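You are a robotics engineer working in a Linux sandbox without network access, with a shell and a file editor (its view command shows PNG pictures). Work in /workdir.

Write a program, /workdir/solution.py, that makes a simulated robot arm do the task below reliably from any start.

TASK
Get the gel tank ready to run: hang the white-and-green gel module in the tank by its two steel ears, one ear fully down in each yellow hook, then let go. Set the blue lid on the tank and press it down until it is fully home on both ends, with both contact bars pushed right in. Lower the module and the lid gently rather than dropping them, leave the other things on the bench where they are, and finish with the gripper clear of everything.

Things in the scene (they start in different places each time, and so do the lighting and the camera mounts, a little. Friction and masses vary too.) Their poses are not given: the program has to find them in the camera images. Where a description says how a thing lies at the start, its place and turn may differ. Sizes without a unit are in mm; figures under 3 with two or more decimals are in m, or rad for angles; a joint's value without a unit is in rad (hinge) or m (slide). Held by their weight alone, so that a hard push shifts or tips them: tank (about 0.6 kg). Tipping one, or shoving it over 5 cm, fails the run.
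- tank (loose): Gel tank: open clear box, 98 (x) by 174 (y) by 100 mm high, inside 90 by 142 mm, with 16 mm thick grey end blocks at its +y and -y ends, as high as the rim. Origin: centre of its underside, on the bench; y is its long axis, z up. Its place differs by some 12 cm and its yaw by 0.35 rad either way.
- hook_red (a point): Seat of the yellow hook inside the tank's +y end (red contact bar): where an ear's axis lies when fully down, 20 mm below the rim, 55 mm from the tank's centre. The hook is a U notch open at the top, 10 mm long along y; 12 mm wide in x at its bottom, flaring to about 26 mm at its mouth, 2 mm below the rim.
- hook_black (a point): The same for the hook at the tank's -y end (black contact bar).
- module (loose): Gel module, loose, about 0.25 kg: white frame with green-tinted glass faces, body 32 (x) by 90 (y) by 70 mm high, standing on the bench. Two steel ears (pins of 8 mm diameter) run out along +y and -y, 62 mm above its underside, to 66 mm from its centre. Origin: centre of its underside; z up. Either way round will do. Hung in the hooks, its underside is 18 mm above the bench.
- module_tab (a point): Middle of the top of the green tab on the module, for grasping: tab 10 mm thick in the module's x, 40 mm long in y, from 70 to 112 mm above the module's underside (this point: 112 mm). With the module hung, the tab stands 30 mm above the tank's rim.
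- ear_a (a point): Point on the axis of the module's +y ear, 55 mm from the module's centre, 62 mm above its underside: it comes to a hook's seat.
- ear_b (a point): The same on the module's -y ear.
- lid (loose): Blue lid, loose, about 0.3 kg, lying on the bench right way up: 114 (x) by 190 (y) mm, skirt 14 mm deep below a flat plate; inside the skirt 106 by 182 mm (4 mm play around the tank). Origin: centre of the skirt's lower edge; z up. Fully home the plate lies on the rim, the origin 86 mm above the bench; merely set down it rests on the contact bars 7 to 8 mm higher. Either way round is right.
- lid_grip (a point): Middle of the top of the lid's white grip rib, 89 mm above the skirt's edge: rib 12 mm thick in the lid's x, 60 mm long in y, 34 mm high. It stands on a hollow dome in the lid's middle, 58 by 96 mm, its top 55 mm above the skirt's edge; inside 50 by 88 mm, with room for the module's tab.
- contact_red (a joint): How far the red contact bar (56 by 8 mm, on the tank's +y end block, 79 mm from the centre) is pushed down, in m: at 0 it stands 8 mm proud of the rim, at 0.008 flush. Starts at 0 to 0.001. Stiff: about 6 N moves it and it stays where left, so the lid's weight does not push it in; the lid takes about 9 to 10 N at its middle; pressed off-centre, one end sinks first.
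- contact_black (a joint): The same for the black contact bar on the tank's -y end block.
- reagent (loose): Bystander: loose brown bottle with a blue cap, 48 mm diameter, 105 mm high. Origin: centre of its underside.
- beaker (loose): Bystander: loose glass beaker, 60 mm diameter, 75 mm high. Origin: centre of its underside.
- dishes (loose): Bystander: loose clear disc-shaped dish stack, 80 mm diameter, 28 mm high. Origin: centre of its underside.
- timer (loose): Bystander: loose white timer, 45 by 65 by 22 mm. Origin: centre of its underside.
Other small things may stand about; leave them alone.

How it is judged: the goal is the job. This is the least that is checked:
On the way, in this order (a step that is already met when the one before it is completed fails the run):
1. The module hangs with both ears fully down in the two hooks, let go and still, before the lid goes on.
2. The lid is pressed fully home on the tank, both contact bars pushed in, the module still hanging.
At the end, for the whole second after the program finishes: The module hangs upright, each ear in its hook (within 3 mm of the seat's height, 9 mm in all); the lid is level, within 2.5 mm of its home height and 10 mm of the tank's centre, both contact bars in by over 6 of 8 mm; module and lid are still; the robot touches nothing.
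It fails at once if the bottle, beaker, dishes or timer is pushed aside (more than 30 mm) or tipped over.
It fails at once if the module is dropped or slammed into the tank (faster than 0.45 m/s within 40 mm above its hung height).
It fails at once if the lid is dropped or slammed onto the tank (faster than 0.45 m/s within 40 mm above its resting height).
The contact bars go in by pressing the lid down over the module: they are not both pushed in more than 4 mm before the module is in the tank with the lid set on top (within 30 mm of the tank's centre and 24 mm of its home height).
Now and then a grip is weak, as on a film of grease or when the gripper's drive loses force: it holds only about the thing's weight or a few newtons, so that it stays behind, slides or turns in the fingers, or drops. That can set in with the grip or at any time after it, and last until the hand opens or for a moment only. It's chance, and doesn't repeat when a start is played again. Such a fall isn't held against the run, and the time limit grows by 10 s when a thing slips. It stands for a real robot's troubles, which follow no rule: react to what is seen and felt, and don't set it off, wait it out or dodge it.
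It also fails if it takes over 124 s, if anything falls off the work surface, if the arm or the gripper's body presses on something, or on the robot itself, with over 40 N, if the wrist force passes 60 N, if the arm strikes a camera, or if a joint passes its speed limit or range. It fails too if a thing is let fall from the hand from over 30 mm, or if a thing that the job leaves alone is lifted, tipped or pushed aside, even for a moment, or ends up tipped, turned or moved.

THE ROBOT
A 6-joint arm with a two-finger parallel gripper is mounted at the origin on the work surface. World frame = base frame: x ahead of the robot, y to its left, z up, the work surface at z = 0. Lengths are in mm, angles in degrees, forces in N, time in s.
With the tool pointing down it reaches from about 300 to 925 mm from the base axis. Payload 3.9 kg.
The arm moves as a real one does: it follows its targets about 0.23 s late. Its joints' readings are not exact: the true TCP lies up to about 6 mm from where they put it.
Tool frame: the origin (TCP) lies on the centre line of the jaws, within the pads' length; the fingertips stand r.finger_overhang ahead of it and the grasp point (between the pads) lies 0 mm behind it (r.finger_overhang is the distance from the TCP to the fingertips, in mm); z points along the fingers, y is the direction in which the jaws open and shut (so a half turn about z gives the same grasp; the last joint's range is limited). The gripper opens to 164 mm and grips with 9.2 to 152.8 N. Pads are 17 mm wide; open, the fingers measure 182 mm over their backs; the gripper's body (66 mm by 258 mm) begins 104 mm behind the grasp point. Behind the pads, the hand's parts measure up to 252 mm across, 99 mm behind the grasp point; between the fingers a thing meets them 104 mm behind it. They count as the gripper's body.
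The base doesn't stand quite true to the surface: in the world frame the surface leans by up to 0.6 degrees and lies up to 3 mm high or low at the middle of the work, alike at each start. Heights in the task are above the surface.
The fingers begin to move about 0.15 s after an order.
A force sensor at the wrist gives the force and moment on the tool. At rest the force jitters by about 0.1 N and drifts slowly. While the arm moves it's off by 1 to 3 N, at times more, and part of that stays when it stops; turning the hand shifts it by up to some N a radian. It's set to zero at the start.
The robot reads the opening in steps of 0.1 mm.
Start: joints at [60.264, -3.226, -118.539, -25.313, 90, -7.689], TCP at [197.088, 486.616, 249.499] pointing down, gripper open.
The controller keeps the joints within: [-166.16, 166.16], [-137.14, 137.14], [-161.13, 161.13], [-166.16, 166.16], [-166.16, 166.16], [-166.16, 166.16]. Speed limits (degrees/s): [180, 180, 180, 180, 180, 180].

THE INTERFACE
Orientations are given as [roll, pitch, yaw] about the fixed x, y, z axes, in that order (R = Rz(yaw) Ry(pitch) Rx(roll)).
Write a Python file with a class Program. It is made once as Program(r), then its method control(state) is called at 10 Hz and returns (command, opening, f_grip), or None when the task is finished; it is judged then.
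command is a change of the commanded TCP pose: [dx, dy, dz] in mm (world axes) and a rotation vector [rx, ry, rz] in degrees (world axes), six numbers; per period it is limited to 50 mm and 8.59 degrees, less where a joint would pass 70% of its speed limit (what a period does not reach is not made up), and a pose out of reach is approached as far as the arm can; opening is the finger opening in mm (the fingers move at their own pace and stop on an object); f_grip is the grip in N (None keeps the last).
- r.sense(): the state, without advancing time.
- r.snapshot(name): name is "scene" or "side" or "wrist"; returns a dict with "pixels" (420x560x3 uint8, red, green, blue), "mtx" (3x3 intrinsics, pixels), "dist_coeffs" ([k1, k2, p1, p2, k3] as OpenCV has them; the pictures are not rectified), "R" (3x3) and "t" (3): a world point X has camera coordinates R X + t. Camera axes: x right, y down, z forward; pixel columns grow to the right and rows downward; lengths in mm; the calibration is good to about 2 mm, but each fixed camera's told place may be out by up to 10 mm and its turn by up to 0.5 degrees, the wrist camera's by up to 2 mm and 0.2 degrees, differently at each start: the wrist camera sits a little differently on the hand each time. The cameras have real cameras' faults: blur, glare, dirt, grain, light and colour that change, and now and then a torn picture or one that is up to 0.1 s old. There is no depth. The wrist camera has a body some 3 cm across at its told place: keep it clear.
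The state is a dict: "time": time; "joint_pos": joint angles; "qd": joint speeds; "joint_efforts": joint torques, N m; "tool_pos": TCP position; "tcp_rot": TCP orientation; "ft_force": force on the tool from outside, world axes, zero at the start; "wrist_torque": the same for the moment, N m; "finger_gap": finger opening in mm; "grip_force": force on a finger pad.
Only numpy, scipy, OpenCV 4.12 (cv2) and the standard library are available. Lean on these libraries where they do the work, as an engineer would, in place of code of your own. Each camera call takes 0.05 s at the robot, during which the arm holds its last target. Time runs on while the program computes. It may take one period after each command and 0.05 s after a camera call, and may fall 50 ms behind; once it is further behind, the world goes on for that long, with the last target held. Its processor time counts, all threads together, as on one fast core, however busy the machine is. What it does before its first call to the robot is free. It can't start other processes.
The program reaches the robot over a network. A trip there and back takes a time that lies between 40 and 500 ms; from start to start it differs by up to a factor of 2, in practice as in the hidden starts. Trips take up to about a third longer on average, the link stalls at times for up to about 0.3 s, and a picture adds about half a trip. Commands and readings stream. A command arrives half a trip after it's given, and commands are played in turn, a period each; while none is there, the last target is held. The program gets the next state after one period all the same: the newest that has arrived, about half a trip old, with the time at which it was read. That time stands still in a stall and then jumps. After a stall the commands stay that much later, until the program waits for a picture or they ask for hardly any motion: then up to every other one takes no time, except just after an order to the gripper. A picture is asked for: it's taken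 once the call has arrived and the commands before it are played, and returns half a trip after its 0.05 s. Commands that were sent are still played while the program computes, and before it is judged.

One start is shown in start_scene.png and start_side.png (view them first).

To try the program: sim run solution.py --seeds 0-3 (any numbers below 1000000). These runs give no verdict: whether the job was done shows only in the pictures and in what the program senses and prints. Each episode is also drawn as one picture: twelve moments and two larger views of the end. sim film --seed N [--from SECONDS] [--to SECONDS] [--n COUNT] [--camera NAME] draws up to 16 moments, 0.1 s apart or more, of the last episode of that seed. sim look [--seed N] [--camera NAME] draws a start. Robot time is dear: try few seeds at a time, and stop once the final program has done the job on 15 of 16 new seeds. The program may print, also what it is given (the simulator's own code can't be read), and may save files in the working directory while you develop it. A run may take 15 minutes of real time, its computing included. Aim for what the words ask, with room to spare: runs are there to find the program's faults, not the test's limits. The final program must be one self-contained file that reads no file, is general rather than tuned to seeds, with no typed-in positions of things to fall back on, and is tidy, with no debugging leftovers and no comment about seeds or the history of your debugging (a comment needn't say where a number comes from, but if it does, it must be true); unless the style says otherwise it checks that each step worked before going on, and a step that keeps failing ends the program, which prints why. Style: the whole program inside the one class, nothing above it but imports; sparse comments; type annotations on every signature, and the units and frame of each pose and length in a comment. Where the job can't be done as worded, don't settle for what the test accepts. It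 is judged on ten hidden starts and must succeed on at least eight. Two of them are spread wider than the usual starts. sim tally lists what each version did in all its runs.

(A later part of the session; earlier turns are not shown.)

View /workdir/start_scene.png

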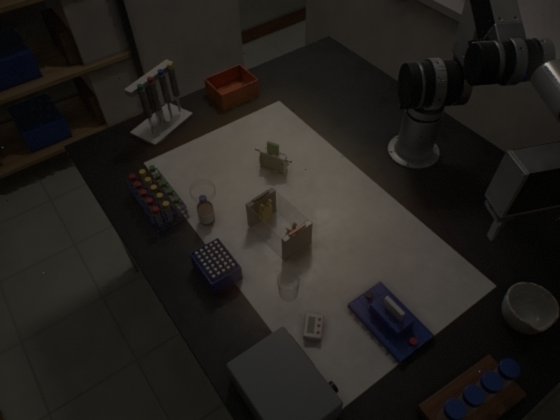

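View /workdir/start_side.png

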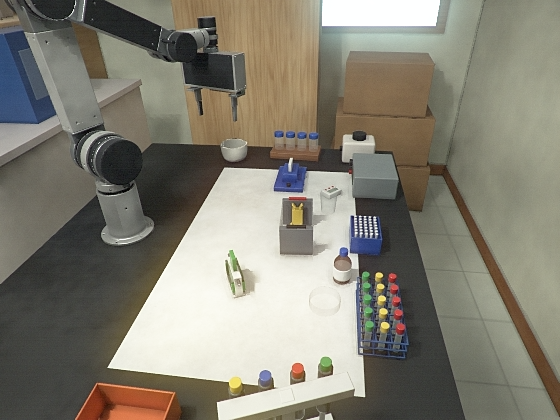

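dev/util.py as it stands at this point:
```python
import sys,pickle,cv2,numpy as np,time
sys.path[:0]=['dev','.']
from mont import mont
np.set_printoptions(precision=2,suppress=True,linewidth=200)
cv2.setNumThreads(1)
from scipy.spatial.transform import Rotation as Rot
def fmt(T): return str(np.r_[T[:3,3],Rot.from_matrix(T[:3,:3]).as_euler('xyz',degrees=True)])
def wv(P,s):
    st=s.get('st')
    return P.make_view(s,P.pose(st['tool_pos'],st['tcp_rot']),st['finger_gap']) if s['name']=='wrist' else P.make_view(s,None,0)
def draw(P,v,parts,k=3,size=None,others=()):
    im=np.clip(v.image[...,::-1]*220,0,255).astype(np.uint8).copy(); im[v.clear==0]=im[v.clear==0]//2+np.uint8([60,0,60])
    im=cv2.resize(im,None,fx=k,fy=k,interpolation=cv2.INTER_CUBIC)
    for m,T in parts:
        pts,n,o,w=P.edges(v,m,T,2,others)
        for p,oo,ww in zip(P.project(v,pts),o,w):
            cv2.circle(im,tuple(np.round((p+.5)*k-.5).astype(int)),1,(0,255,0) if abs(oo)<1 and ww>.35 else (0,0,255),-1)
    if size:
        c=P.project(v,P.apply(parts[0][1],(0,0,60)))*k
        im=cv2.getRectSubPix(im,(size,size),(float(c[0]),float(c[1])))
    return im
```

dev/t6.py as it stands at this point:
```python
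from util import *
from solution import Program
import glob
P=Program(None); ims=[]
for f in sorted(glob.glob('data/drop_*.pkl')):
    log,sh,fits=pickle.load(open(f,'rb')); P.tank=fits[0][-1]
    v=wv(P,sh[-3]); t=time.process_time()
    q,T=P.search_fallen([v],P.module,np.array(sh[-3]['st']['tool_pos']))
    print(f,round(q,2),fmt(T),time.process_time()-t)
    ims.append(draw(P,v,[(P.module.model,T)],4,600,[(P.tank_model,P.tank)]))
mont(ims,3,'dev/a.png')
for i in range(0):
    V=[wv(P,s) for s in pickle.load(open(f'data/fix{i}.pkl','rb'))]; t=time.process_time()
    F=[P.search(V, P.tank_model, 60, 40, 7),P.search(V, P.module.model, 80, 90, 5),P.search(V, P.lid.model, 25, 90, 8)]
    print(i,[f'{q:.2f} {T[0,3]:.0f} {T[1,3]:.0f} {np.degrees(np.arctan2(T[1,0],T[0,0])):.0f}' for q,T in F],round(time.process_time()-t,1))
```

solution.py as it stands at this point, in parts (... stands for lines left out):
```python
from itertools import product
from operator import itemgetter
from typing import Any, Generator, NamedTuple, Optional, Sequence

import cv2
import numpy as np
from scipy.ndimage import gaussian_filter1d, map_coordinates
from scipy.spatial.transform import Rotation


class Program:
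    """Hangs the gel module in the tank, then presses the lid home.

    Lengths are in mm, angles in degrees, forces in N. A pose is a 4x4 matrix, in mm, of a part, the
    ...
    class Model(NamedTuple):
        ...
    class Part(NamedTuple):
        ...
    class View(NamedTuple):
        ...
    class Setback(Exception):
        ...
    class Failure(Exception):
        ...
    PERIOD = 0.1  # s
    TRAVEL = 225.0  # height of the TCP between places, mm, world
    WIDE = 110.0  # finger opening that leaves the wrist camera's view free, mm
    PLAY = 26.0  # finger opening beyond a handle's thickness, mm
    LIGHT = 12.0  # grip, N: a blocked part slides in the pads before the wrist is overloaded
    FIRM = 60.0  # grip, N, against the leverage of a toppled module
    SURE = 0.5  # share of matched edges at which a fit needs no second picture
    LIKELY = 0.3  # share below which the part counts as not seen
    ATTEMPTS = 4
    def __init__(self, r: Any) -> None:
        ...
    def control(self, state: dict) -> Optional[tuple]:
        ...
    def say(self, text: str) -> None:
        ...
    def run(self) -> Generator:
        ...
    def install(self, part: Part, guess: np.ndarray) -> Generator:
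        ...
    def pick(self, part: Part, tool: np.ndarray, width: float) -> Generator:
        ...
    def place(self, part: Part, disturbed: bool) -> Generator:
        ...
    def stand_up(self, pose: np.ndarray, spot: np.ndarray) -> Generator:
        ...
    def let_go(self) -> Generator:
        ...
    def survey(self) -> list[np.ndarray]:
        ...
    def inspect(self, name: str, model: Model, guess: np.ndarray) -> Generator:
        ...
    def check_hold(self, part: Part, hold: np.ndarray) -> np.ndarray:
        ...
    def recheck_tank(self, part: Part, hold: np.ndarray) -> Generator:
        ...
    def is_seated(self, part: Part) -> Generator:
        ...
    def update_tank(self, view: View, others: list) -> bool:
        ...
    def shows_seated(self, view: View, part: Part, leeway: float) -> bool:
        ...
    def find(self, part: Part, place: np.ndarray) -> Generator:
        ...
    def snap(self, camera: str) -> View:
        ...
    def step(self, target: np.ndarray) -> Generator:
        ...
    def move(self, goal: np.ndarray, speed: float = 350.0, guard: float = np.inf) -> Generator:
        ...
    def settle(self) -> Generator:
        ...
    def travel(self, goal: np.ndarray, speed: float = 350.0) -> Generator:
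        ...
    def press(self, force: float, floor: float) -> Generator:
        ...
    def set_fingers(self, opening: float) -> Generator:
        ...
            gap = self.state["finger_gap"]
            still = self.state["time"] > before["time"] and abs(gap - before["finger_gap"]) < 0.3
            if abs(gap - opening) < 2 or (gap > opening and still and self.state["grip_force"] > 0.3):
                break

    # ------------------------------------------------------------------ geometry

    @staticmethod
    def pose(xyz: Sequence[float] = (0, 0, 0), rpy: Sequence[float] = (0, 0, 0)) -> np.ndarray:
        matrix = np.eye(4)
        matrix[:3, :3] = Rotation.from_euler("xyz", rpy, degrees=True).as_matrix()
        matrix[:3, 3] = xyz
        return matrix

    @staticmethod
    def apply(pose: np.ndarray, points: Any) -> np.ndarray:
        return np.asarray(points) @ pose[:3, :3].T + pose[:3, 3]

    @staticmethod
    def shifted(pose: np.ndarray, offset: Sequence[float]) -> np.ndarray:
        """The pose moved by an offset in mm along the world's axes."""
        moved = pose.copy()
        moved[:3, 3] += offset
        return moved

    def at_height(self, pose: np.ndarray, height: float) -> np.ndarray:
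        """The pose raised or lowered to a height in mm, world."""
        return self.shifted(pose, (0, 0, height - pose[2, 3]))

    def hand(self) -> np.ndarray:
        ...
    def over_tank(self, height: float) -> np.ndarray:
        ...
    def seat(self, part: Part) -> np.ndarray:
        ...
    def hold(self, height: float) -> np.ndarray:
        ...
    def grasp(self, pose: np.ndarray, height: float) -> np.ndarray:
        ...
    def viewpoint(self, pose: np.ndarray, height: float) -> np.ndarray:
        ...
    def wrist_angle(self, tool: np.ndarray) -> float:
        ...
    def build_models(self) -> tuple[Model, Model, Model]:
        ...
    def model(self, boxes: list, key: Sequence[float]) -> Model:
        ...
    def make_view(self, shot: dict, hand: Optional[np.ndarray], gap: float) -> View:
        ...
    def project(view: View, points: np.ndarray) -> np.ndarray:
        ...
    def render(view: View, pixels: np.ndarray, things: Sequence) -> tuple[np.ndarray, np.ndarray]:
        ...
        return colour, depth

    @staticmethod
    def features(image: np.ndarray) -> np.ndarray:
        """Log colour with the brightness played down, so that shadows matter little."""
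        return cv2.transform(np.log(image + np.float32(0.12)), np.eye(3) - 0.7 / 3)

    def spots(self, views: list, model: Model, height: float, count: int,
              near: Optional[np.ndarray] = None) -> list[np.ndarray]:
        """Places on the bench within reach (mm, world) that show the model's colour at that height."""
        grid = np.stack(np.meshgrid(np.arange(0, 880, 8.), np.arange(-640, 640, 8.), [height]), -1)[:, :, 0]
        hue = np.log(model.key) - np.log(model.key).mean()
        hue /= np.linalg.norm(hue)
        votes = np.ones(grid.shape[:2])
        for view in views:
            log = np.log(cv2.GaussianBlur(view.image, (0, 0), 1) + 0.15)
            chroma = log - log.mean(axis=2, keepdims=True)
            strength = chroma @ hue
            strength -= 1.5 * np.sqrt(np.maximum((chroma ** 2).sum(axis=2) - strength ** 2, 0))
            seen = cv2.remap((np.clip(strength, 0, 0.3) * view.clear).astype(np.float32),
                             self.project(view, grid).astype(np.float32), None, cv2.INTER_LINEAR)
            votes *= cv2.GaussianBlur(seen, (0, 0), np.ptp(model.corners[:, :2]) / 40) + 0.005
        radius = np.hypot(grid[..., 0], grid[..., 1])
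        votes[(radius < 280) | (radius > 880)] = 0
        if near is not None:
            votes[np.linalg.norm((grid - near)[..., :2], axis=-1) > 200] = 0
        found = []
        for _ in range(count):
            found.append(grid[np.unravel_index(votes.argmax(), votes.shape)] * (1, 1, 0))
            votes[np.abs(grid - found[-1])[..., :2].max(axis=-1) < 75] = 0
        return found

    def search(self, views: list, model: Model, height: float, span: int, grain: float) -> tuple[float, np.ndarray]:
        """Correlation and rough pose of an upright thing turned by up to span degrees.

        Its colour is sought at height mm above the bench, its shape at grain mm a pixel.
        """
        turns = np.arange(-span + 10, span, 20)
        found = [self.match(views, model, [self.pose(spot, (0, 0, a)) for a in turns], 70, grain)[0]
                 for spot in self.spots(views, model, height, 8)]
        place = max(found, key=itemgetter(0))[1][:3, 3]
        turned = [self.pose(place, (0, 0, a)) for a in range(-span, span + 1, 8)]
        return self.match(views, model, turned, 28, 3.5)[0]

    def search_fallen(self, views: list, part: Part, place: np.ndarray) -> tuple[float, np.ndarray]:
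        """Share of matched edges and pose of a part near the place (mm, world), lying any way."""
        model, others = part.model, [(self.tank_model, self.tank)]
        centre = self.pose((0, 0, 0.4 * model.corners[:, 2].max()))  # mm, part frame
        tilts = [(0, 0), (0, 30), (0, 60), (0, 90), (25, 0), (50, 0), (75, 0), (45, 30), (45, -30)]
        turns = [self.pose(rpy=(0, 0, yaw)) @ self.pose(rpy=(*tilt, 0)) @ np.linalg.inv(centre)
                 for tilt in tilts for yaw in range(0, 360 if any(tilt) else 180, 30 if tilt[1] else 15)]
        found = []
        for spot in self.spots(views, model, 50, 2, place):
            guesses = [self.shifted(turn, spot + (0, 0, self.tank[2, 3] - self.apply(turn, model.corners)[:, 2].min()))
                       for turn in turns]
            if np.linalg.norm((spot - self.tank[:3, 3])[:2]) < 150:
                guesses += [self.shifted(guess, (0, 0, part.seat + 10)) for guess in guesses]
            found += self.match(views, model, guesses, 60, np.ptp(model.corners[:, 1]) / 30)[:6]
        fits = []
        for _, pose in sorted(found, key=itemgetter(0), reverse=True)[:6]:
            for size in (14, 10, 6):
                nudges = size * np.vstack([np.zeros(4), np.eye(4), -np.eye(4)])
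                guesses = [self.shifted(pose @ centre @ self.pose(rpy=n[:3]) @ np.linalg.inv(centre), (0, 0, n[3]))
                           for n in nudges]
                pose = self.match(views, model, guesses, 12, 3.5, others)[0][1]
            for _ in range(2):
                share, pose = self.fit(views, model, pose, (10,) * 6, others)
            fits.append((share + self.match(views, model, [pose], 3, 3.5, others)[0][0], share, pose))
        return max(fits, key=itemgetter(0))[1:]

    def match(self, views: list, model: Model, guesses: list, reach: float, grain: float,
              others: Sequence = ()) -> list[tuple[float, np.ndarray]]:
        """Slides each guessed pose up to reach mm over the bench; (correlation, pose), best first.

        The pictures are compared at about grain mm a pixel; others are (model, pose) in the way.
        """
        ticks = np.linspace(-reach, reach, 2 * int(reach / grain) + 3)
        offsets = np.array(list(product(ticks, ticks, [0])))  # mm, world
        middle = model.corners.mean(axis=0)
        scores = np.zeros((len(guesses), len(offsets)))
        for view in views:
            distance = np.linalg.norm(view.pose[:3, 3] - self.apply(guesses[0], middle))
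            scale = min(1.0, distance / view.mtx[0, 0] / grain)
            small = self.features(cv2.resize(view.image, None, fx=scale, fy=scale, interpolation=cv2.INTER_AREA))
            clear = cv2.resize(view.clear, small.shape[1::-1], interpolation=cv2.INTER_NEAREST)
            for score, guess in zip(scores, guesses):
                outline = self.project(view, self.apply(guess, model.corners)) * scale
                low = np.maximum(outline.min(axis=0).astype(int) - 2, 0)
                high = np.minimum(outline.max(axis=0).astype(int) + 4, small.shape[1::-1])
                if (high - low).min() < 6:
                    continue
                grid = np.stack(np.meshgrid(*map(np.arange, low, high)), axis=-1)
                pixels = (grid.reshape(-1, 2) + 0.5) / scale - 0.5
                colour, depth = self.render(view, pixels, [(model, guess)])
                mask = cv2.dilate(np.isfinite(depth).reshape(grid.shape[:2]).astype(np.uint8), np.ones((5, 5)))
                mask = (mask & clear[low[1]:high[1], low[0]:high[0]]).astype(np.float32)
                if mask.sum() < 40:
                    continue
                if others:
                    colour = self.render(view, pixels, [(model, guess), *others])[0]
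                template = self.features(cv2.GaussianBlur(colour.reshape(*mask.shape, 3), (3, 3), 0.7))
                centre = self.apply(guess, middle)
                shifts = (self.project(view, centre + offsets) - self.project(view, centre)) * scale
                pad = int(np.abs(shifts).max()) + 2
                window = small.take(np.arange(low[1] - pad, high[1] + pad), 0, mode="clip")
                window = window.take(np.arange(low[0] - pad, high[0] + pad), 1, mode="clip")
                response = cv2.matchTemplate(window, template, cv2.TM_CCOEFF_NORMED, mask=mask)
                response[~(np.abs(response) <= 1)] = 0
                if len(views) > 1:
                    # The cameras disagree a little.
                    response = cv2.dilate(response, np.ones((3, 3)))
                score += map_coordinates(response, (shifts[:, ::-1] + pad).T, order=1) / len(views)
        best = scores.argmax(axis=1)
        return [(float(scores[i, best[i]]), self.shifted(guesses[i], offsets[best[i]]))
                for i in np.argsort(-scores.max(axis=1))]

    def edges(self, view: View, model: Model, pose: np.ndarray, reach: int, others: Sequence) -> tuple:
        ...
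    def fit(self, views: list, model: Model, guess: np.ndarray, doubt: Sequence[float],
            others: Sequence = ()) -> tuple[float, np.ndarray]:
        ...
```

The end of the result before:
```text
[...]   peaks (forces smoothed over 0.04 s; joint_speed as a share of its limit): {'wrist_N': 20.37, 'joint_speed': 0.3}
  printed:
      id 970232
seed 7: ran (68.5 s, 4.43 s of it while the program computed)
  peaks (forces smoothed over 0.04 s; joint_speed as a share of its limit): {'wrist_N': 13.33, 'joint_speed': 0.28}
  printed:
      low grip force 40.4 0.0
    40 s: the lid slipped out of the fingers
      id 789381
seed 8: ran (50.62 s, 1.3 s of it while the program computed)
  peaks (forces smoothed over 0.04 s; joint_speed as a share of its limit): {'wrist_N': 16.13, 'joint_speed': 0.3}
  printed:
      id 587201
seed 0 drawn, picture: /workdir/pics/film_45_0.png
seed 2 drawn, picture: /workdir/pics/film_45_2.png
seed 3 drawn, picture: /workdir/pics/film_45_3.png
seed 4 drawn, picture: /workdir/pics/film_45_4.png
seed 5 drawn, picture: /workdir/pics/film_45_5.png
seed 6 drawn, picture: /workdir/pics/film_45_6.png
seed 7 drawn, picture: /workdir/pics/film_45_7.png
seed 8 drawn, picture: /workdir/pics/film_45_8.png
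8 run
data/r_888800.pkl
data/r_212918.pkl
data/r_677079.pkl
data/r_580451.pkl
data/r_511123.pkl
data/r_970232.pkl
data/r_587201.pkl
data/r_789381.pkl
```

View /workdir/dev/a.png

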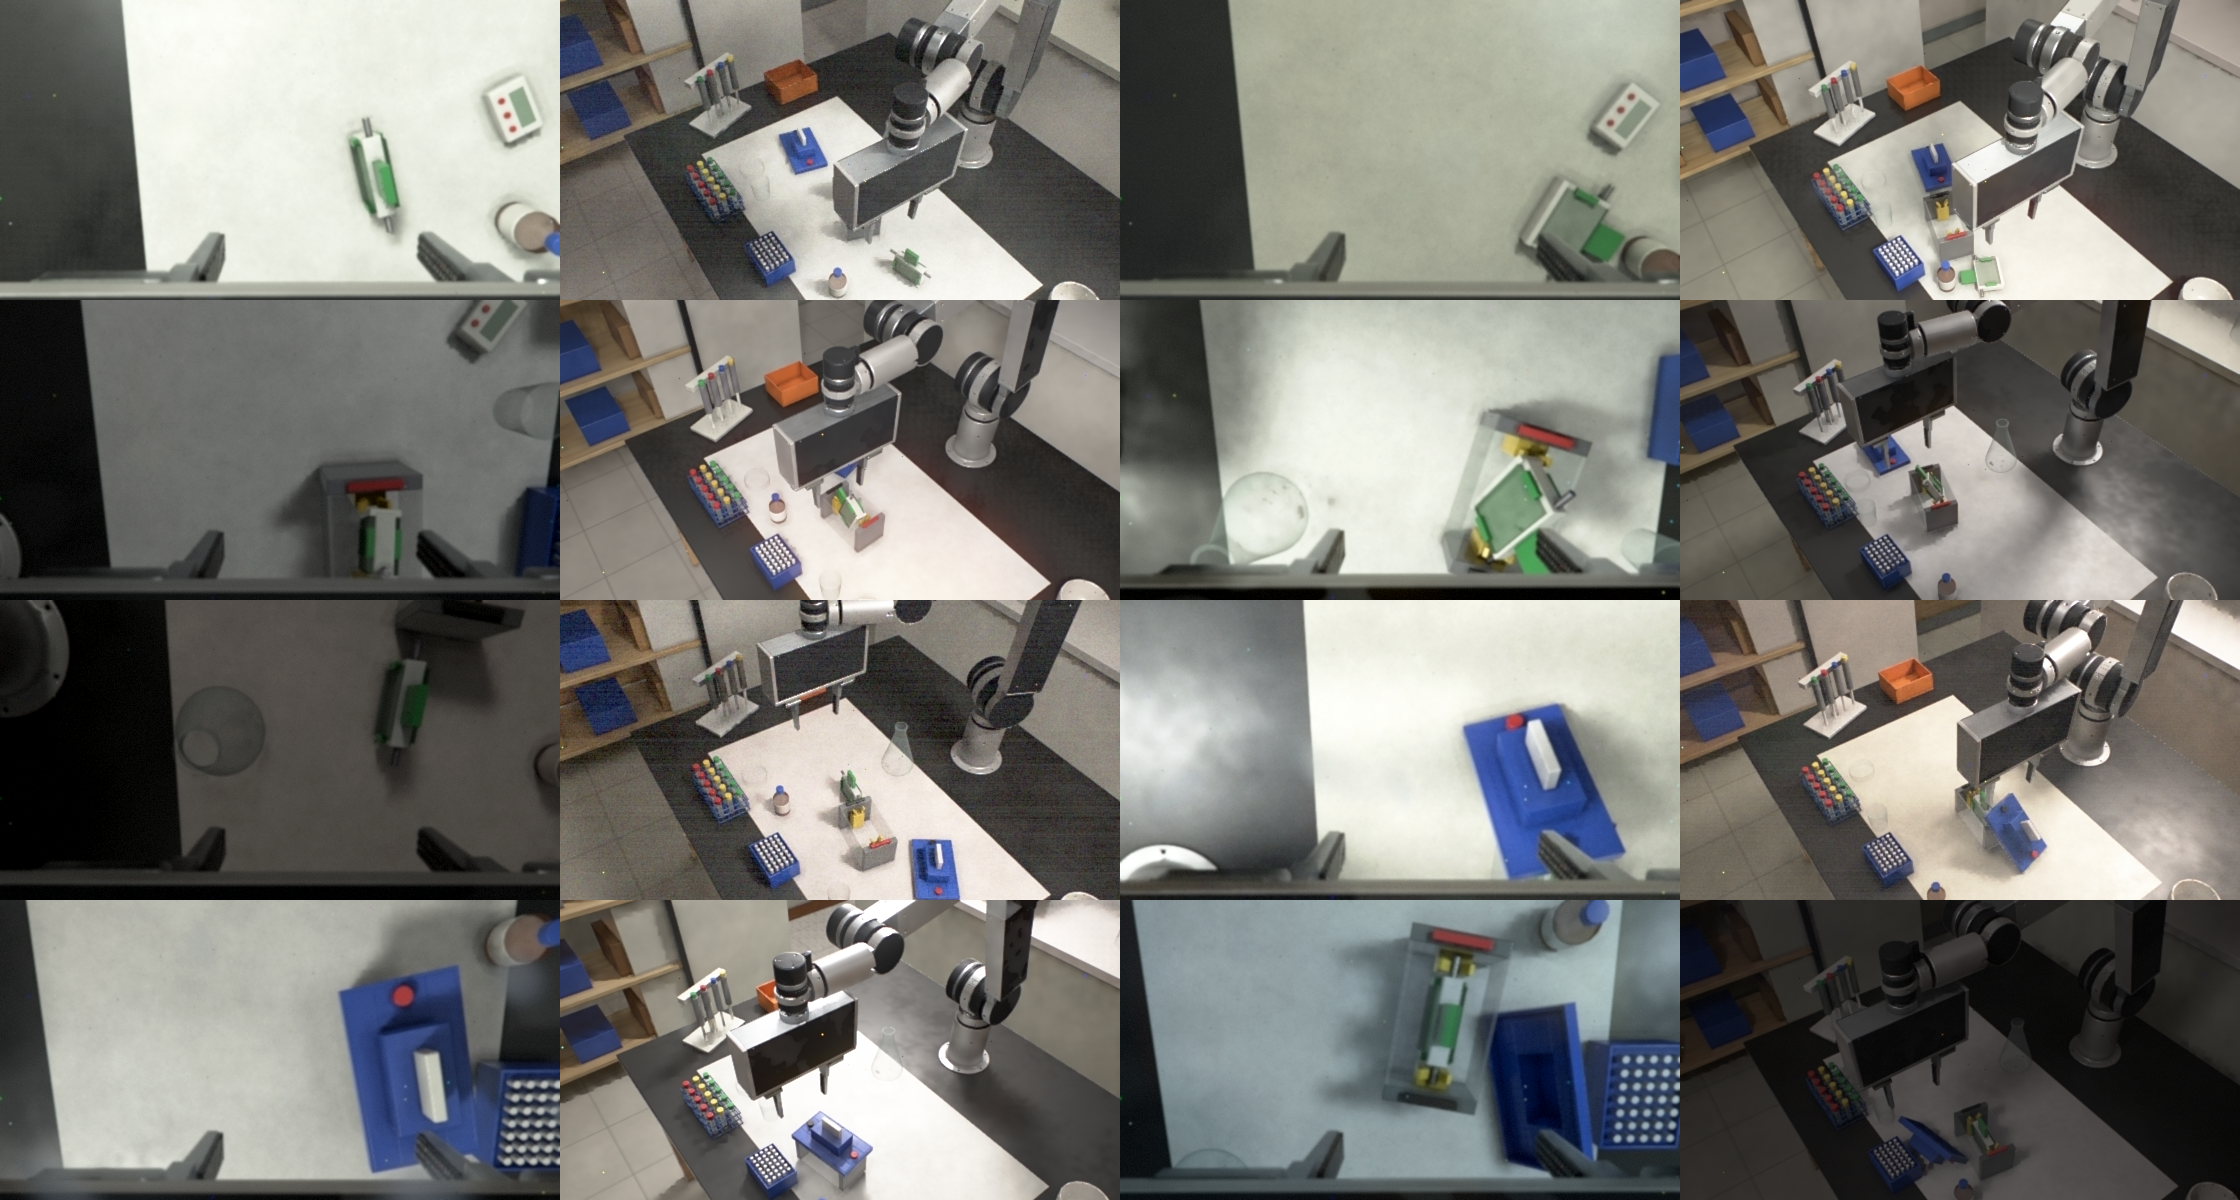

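```bash
cd /workdir; python3 - <<'E'
import sys; sys.path.insert(0,'dev')
from util import *
log,sh,fits=pickle.load(open(f'data/drop_789381.pkl','rb'))
for s,T,o,h in log:
    if 36.5<s['time']<41: print(f"{s['time']:.2f} {T[2,3]:.1f}",s['tool_pos'],s['ft_force'],round(s['finger_gap'],1),round(s['grip_force'],1),h)
for f in fits: print(round(sh[f[0]]['st']['time'],1),f[1],round(f[5],2),fmt(f[6]))
E
python3 - <<'E'
s=open('/workdir/solution.py').read()
def rep(a,b):
    global s
    assert a in s,a; s=s.replace(a,b)
rep('''        hue = np.log(model.key) - np.log(model.key).mean()
        hue /= np.linalg.norm(hue)
        votes = np.ones(grid.shape[:2])
        for view in views:
            log = np.log(cv2.GaussianBlur(view.image, (0, 0), 1) + 0.15)
            chroma = log - log.mean(axis=2, keepdims=True)
            strength = chroma @ hue
            strength -= 1.5 * np.sqrt(np.maximum((chroma ** 2).sum(axis=2) - strength ** 2, 0))
            seen = cv2.remap((np.clip(strength, 0, 0.3) * view.clear).astype(np.float32),
                             self.project(view, grid).astype(np.float32), None, cv2.INTER_LINEAR)
''','''        votes = np.ones(grid.shape[:2])
        for view in views:
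            tint = self.tint(cv2.GaussianBlur(view.image, (0, 0), 1), model.key)
            seen = cv2.remap(np.clip(tint, 0, 0.3) * view.clear, self.project(view, grid).astype(np.float32),
                             None, cv2.INTER_LINEAR)
''')
rep('''    def spots(''','''    @staticmethod
    def tint(image: np.ndarray, key: np.ndarray) -> np.ndarray:
        """How strongly each pixel has the key's hue and no other."""
        hue = np.log(key) - np.log(key).mean()
        log = np.log(image + 0.15)
        chroma = log - log.mean(axis=-1, keepdims=True)
        along = chroma @ hue / np.linalg.norm(hue)
        across = np.sqrt(np.maximum((chroma ** 2).sum(axis=-1) - along ** 2, 0))
        return (along - 1.5 * across).astype(np.float32)

    def spots(''')
a=s.index("    def search_fallen("); b=s.index("    def match(")
s=s[:a]+'''    def search_fallen(self, views: list, part: Part, spot: np.ndarray) -> tuple[float, np.ndarray]:
        """Share of matched edges and pose of a part that lies any way up at the spot (mm, world)."""
        model, others = part.model, [(self.tank_model, self.tank)]
        size = np.ptp(model.corners[:, 1])
        overlap = self.overlap(views, model, spot, size / 45)
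        centre = np.array([0, 0, 0.4 * model.corners[:, 2].max()])  # mm, part frame

        def placed(values: np.ndarray) -> np.ndarray:
            """Pose from the centre's place (mm, world), then yaw, roll and pitch."""
            return self.pose(values[:3], (0, 0, values[3])) @ self.pose(rpy=(*values[4:], 0)) @ self.pose(-centre)

        def cost(values: np.ndarray) -> float:
            pose = placed(values)
            sunk = self.tank[2, 3] - 4 - self.apply(pose, model.corners)[:, 2].min()
            return max(sunk, 0) / 100 - overlap(pose)

        tilts = [(0, 0), (0, 45), (0, 90), (30, 0), (65, 0), (45, 30), (45, -30), (0, 170)]
        starts = []
        for tilt, yaw in product(tilts, range(0, 360, 20)):
            values = np.array([*spot, yaw, *tilt], float)
            values[:3] -= self.apply(placed(values), model.blob) - spot
            starts.append(values)
        starts = sorted(starts[9:], key=cost)[:8]
        for evaluations, step, keep in ((50, 12, 3), (150, 6, 3)):
            results = [minimize(cost, start, method="Nelder-Mead",
                                options={"maxfev": evaluations,
                                         "initial_simplex": start + step * np.eye(7, 6, -1)}) for start in starts]
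            starts = [result.x for result in sorted(results, key=attrgetter("fun"))[:keep]]
        fits = []
        for pose in map(placed, starts):
            for _ in range(2):
                share, pose = self.fit(views, model, pose, (8,) * 6, others)
            fits.append((share + overlap(pose), share, pose))
        print([(round(-cost(a),2),round(f[0]-f[1],2),round(f[1],2)) for a,f in zip(starts,fits)])
        return max(fits, key=itemgetter(0))[1:]

    def overlap(self, views: list, model: Model, spot: np.ndarray, grain: float) -> Callable[[np.ndarray], float]:
        """A score, 0 to 1, of how well a pose explains the model's colour around the spot (mm, world)."""
        ticks = np.arange(-36, 37) * grain
        samples = []
        for view in views:
            scale = view.mtx[0, 0] / np.linalg.norm(view.pose[:3, 3] - spot)
            pixels = self.project(view, spot) + scale * np.array(list(product(ticks, ticks)))
            pixels = pixels[map_coordinates(view.clear, pixels.T[::-1], order=0) > 0]
            tint = self.tint(cv2.GaussianBlur(view.image, (0, 0), 1.2), model.key)
            samples.append((view, pixels, self.shade(map_coordinates(tint, pixels.T[::-1], order=1))))

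        def score(pose: np.ndarray) -> float:
            shared, total = 0.0, 1.0
            for view, pixels, seen in samples:
                outline = self.project(view, self.apply(pose, model.corners))
                inside = ((pixels > outline.min(axis=0)) & (pixels < outline.max(axis=0))).all(axis=1)
                colour = self.render(view, pixels[inside], [(model, pose), (self.tank_model, self.tank)])[0]
                drawn = self.shade(self.tint(colour, model.key))
                shared += 2 * drawn @ seen[inside]
                total += drawn @ drawn + seen @ seen
            return shared / total

        return score

    @staticmethod
    def shade(tint: np.ndarray) -> np.ndarray:
        return np.sqrt(np.clip((tint - 0.04) / 0.3, 0, 1))

'''+s[b:]
rep("from operator import itemgetter","from operator import attrgetter, itemgetter")
rep("from typing import Any, Generator","from typing import Any, Callable, Generator")
rep("from scipy.spatial","from scipy.optimize import minimize\nfrom scipy.spatial")
rep("model.blob","blob")
rep("        tilts = [(0, 0), (0, 45)","        blob = (0,0,58 if part is self.module else 22)\n        tilts = [(0, 0), (0, 45)")
rep('''    def search(self''','''    def centroid(self, views: list, model: Model, spot: np.ndarray) -> np.ndarray:
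        """Triangulates the middle of the patch of the model's colour at the spot; mm, world."""
        middles = []
        for view in views:
            patch = self.shade(self.tint(cv2.GaussianBlur(view.image, (0, 0), 1.2), model.key)) * view.clear
            half = 0.6 * np.ptp(model.corners[:, 1]) * view.mtx[0, 0] / np.linalg.norm(view.pose[:3, 3] - spot)
            pixels = np.argwhere(patch > 0.3)[:, ::-1]
            middle = self.project(view, spot)
            for _ in range(4):
                near = pixels[np.linalg.norm(pixels - middle, axis=1) < half]
                middle = near.mean(axis=0) if len(near) else middle
            middles.append(middle)
        point = cv2.triangulatePoints(*(view.mtx @ np.linalg.inv(view.pose)[:3] for view in views), *middles)[:, 0]
        return np.clip(point[:3] / point[3], (*spot[:2] - 80, 20), (*spot[:2] + 80, 140))

    def search(self''')
open('/workdir/solution.py','w').write(s)
E
cat > dev/t6.py <<'E'
from util import *
from solution import Program
import glob
P=Program(None); ims=[]
for f in sorted(glob.glob('data/drop_*.pkl')):
    log,sh,fits=pickle.load(open(f,'rb')); P.tank=fits[0][-1]
    part=P.lid if any(k in f for k in('970232','587201','789381')) else P.module
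    V=[wv(P,s) for s in sh[-4:-2]]; t=time.process_time()
    sp=P.spots(V,part.model,50,1,(V[0].pose[:3,3]+V[1].pose[:3,3])/2-(0,60,0))[0]+(0,0,50)
    c=P.centroid(V,part.model,sp)
    q,T=P.search_fallen(V,part,c)
    print(f,sp,c,round(q,2),fmt(T),time.process_time()-t)
    ims+=[draw(P,v,[(part.model,T)],3 if part is P.module else 2,480,[(P.tank_model,P.tank)]) for v in V]
mont(ims,4,'dev/a.png')
E
python3 dev/t6.py
```

View /workdir/dev/a.png

```text
36.59 82.7 [ 509.18 -387.28  116.97] [-0.92 -0.37  0.16] 38.0 0.0 None
36.68 80.4 [ 509.2  -387.28  111.9 ] [ 0.1   0.01 -0.08] 38.0 0.0 None
36.77 79.6 [ 509.15 -387.23  107.09] [-0.56 -0.36  0.26] 38.0 0.0 None
36.88 79.6 [ 509.16 -387.24  100.55] [-0.92 -0.02  0.38] 38.0 0.0 None
36.99 79.6 [ 509.16 -387.24   94.8 ] [0.23 0.21 0.29] 38.0 0.0 None
37.09 79.6 [ 509.15 -387.21   90.07] [ 0.26 -0.58  0.19] 38.0 0.0 None
37.19 79.6 [ 509.13 -387.21   86.18] [ 0.09 -0.34  0.06] 38.0 0.0 None
37.29 79.6 [ 509.11 -387.2    83.28] [ 0.05 -0.1  -0.46] 38.0 0.0 None
37.38 79.6 [ 509.14 -387.2    81.72] [-0.07  0.11 -0.28] 38.0 0.0 None
37.49 79.6 [ 509.13 -387.21   80.8 ] [-0.14  0.14 -0.03] 38.0 0.0 None
37.59 79.6 [ 509.19 -387.25   80.56] [-0.16  0.02  0.04] 38.0 0.0 None
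37.67 79.6 [ 509.19 -387.29   80.45] [-0.06 -0.06  0.05] 38.0 0.0 None
37.75 79.6 [ 509.16 -387.26   80.35] [0.07 0.08 0.04] 38.0 0.0 None
37.88 79.6 [ 509.13 -387.24   80.26] [ 0.04 -0.05  0.01] 38.0 0.0 None
37.98 79.6 [ 509.13 -387.27   80.26] [-0.08  0.02 -0.17] 38.0 0.0 None
38.09 79.6 [ 509.18 -387.24   80.26] [-0.14  0.09 -0.05] 38.0 0.0 None
38.19 79.6 [ 509.15 -387.24   80.24] [-0.04  0.14  0.02] 28.8 0.0 None
38.28 79.6 [ 509.1  -387.26   80.21] [ 0.01  0.1  -0.05] 15.8 0.0 None
38.39 79.6 [ 509.12 -387.23   80.21] [-0.15  0.13  0.24] 11.9 12.0 None
38.47 81.2 [ 509.12 -387.2    80.18] [-0.17  0.13 -0.03] 11.9 12.0 lid
38.58 85.8 [ 509.1  -387.23   80.19] [-0.17  0.14 -0.06] 11.9 12.0 lid
38.68 93.0 [ 509.11 -387.24   80.22] [-0.28  0.17  0.09] 11.9 12.0 lid
38.79 102.6 [ 509.1  -387.24   80.17] [-0.1   0.24  0.03] 11.9 12.0 lid
38.89 114.0 [ 509.12 -387.22   80.19] [-0.19  0.23  0.01] 11.9 12.0 lid
38.97 127.1 [ 509.09 -387.23   80.19] [-0.29  0.11 -0.09] 11.9 12.0 lid
39.03 141.3 [ 509.01 -387.17   80.17] [ 0.25 -0.43 -1.25] 11.9 12.0 lid
39.17 156.5 [ 508.   -386.19   82.33] [-0.05  0.43 -2.85] 11.9 12.0 lid
39.28 172.1 [ 508.44 -386.59   88.74] [-0.23 -0.07 -2.64] 11.9 12.0 lid
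39.37 188.0 [ 508.74 -386.9    95.49] [-0.59  0.42 -2.14] 11.9 12.0 lid
39.49 203.6 [ 509.06 -387.23  108.11] [ 0.01 -0.03 -3.2 ] 11.9 12.0 lid
39.53 218.8 [ 509.15 -387.27  112.85] [ 0.01  0.15 -3.02] 11.9 12.0 lid
39.68 233.0 [ 509.26 -387.39  131.97] [-0.2  -1.08 -2.48] 11.9 12.0 lid
39.79 246.1 [ 509.33 -387.41  147.34] [-0.24 -1.2  -2.35] 11.9 12.0 lid
39.89 257.5 [ 509.39 -387.51  162.42] [-0.19 -0.52 -2.22] 11.9 12.0 lid
39.98 267.0 [ 509.4  -387.49  176.53] [ 0.13 -0.16 -2.67] 11.9 12.0 lid
40.09 274.3 [ 509.43 -387.53  193.42] [ 0.05 -0.25 -1.9 ] 11.9 12.0 lid
40.17 278.9 [ 509.44 -387.57  206.2 ] [-0.6   0.93 -2.36] 11.9 12.0 lid
40.28 280.5 [ 509.42 -387.51  222.15] [-0.53  0.18 -1.17] 11.9 12.0 lid
40.39 280.5 [ 509.57 -387.67  237.34] [ 0.26 -1.37 -0.04] 6.4 0.0 lid
40.48 280.5 [ 509.63 -387.69  247.92] [-0.11 -0.46  0.17] 1.1 0.0 None
40.58 280.5 [ 509.53 -387.64  258.85] [-0.08 -0.35 -0.5 ] 0.5 0.0 None
40.68 280.5 [ 509.42 -387.54  268.27] [-0.57 -0.47  0.13] 0.5 0.0 None
40.78 280.5 [ 509.31 -387.42  274.36] [-0.26  0.04  0.56] 0.5 0.0 None
40.89 280.5 [ 509.14 -387.24  278.22] [-0.15 -0.43 -0.15] 0.5 0.0 None
40.99 280.5 [ 509.   -386.72  279.8 ] [ 0.12 -0.24 -0.21] 0.5 0.0 None
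6.3 tank 0.81 [552.91 111.56   5.49   0.23  -0.   -10.55]
8.9 mod 0.64 [423.61 256.86   4.99   0.06  -0.35  31.25]
16.9 mod 0.76 [552.49 111.86 142.34   0.8    0.1  -10.56]
16.9 mod 0.76 [552.55 112.48 142.69   1.31   0.1  -10.55]
16.9 mod 0.81 [552.91 112.88 138.61   2.35   0.12 -10.53]
20.7 mod 0.79 [553.08 112.15  56.61   0.62   0.06 -10.55]
20.7 mod 0.81 [553.81 113.55  54.58   2.17  -0.18 -10.46]
20.7 mod 0.82 [553.43 110.45  51.83   0.29  -0.09 -10.48]
30.9 tank 0.76 [552.88 111.59   5.49   0.23  -0.   -10.56]
30.9 mod 0.82 [553.01 112.03  23.08  -0.01  -0.13 -10.61]
34.6 lid 0.98 [ 508.86 -387.77    4.61   -0.13    0.01  -12.76]
46.6 lid 0.91 [ 513.7  -414.08    7.64    1.8    -0.21  166.57]
46.6 lid 0.9 [ 513.73 -414.07    7.4     1.75   -0.19  166.57]
46.6 lid 0.91 [ 513.7  -414.09    7.73    1.84   -0.21  166.57]
46.6 lid 0.9 [ 513.73 -414.07    7.41    1.75   -0.19  166.57]
46.6 lid 0.91 [ 513.69 -414.08    7.8    -1.84    0.22  -13.43]
46.6 lid 0.9 [ 513.73 -414.07    7.42   -1.75    0.19  -13.43]
46.6 lid 0.91 [ 513.7  -414.09    7.74    1.83   -0.21  166.57]
46.6 lid 0.9 [ 513.73 -414.07    7.41    1.75   -0.19  166.57]
46.6 lid 0.91 [ 513.69 -414.09    7.8     1.84   -0.22  166.57]
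46.6 lid 0.9 [ 513.73 -414.07    7.39    1.74   -0.19  166.57]
46.6 lid 0.91 [ 513.68 -414.1     7.9     1.9    -0.22  166.57]
46.6 lid 0.9 [ 513.73 -414.07    7.4     1.75   -0.19  166.57]
59.4 tank 0.63 [552.79 111.09   5.45   0.24  -0.01 -10.5 ]
59.4 mod 0.71 [552.04 112.02  22.53   0.56   0.52 -10.53]
[(np.float32(0.79), np.float32(0.77), 0.59), (np.float32(0.79), np.float32(0.77), 0.59), (np.float32(0.78), np.float32(0.77), 0.59)]
data/drop_212918.pkl [640. 184.  50.] [628.68 192.22  58.31] 0.59 [569.75 210.98  17.09  44.03  88.9   16.17] 5.798488353
[(np.float32(0.91), np.float32(0.9), 0.72), (np.float32(0.91), np.float32(0.9), 0.72), (np.float32(0.9), np.float32(0.9), 0.72)]
data/drop_511123.pkl [472. -64.  50.] [471.39 -66.49  51.24] 0.72 [471.27 -66.11   3.54  -0.78  -0.04 172.14] 5.322328483000001
[(np.float32(0.93), np.float32(0.93), 0.77), (np.float32(0.93), np.float32(0.93), 0.77), (np.float32(0.83), np.float32(0.93), 0.77)]
data/drop_580451.pkl [ 552. -104.   50.] [551.48 -85.72  92.09] 0.77 [544.52 -49.74  77.91  39.14  28.02 -10.77] 5.444934886
[(np.float32(0.87), np.float32(0.87), 0.95), (np.float32(0.87), np.float32(0.87), 0.95), (np.float32(0.85), np.float32(0.84), 0.93)]
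data/drop_587201.pkl [624. 104.  50.] [625.18 105.95 117.95] 0.95 [ 624.36   88.27   95.55    0.86    0.31 -168.09] 5.5362951460000005
[(np.float32(0.64), np.float32(0.59), 0.28), (np.float32(0.62), np.float32(0.57), 0.32), (np.float32(0.56), np.float32(0.4), 0.23)]
data/drop_677079.pkl [544.  32.  50.] [540.56  33.5   60.53] 0.32 [ 563.37   -5.8    22.21   36.44   26.69 -174.04] 4.272692397999997
[(np.float32(0.83), np.float32(0.82), 0.31), (np.float32(0.83), np.float32(0.82), 0.31), (np.float32(0.83), np.float32(0.82), 0.31)]
data/drop_789381.pkl [688.  32.  50.] [712.98  28.83  20.  ] 0.31 [724.98  33.83  83.89   0.46 -12.45 -90.59] 5.832827115000001
[(np.float32(0.86), np.float32(0.85), 0.69), (np.float32(0.86), np.float32(0.84), 0.69), (np.float32(0.86), np.float32(0.85), 0.69)]
data/drop_888800.pkl [488. 264.  50.] [488.38 266.94  63.93] 0.69 [ 485.94  271.88    5.12   -1.2    -0.06 -165.09] 5.090668666999996
[(np.float32(0.97), np.float32(0.97), 0.95), (np.float32(0.94), np.float32(0.95), 0.97), (np.float32(0.94), np.float32(0.95), 0.97)]
data/drop_970232.pkl [464. 160.  50.] [461.97 170.99  62.55] 0.97 [ 455.12  182.76   83.01 -138.59    0.54 -166.22] 5.593018057000002
```

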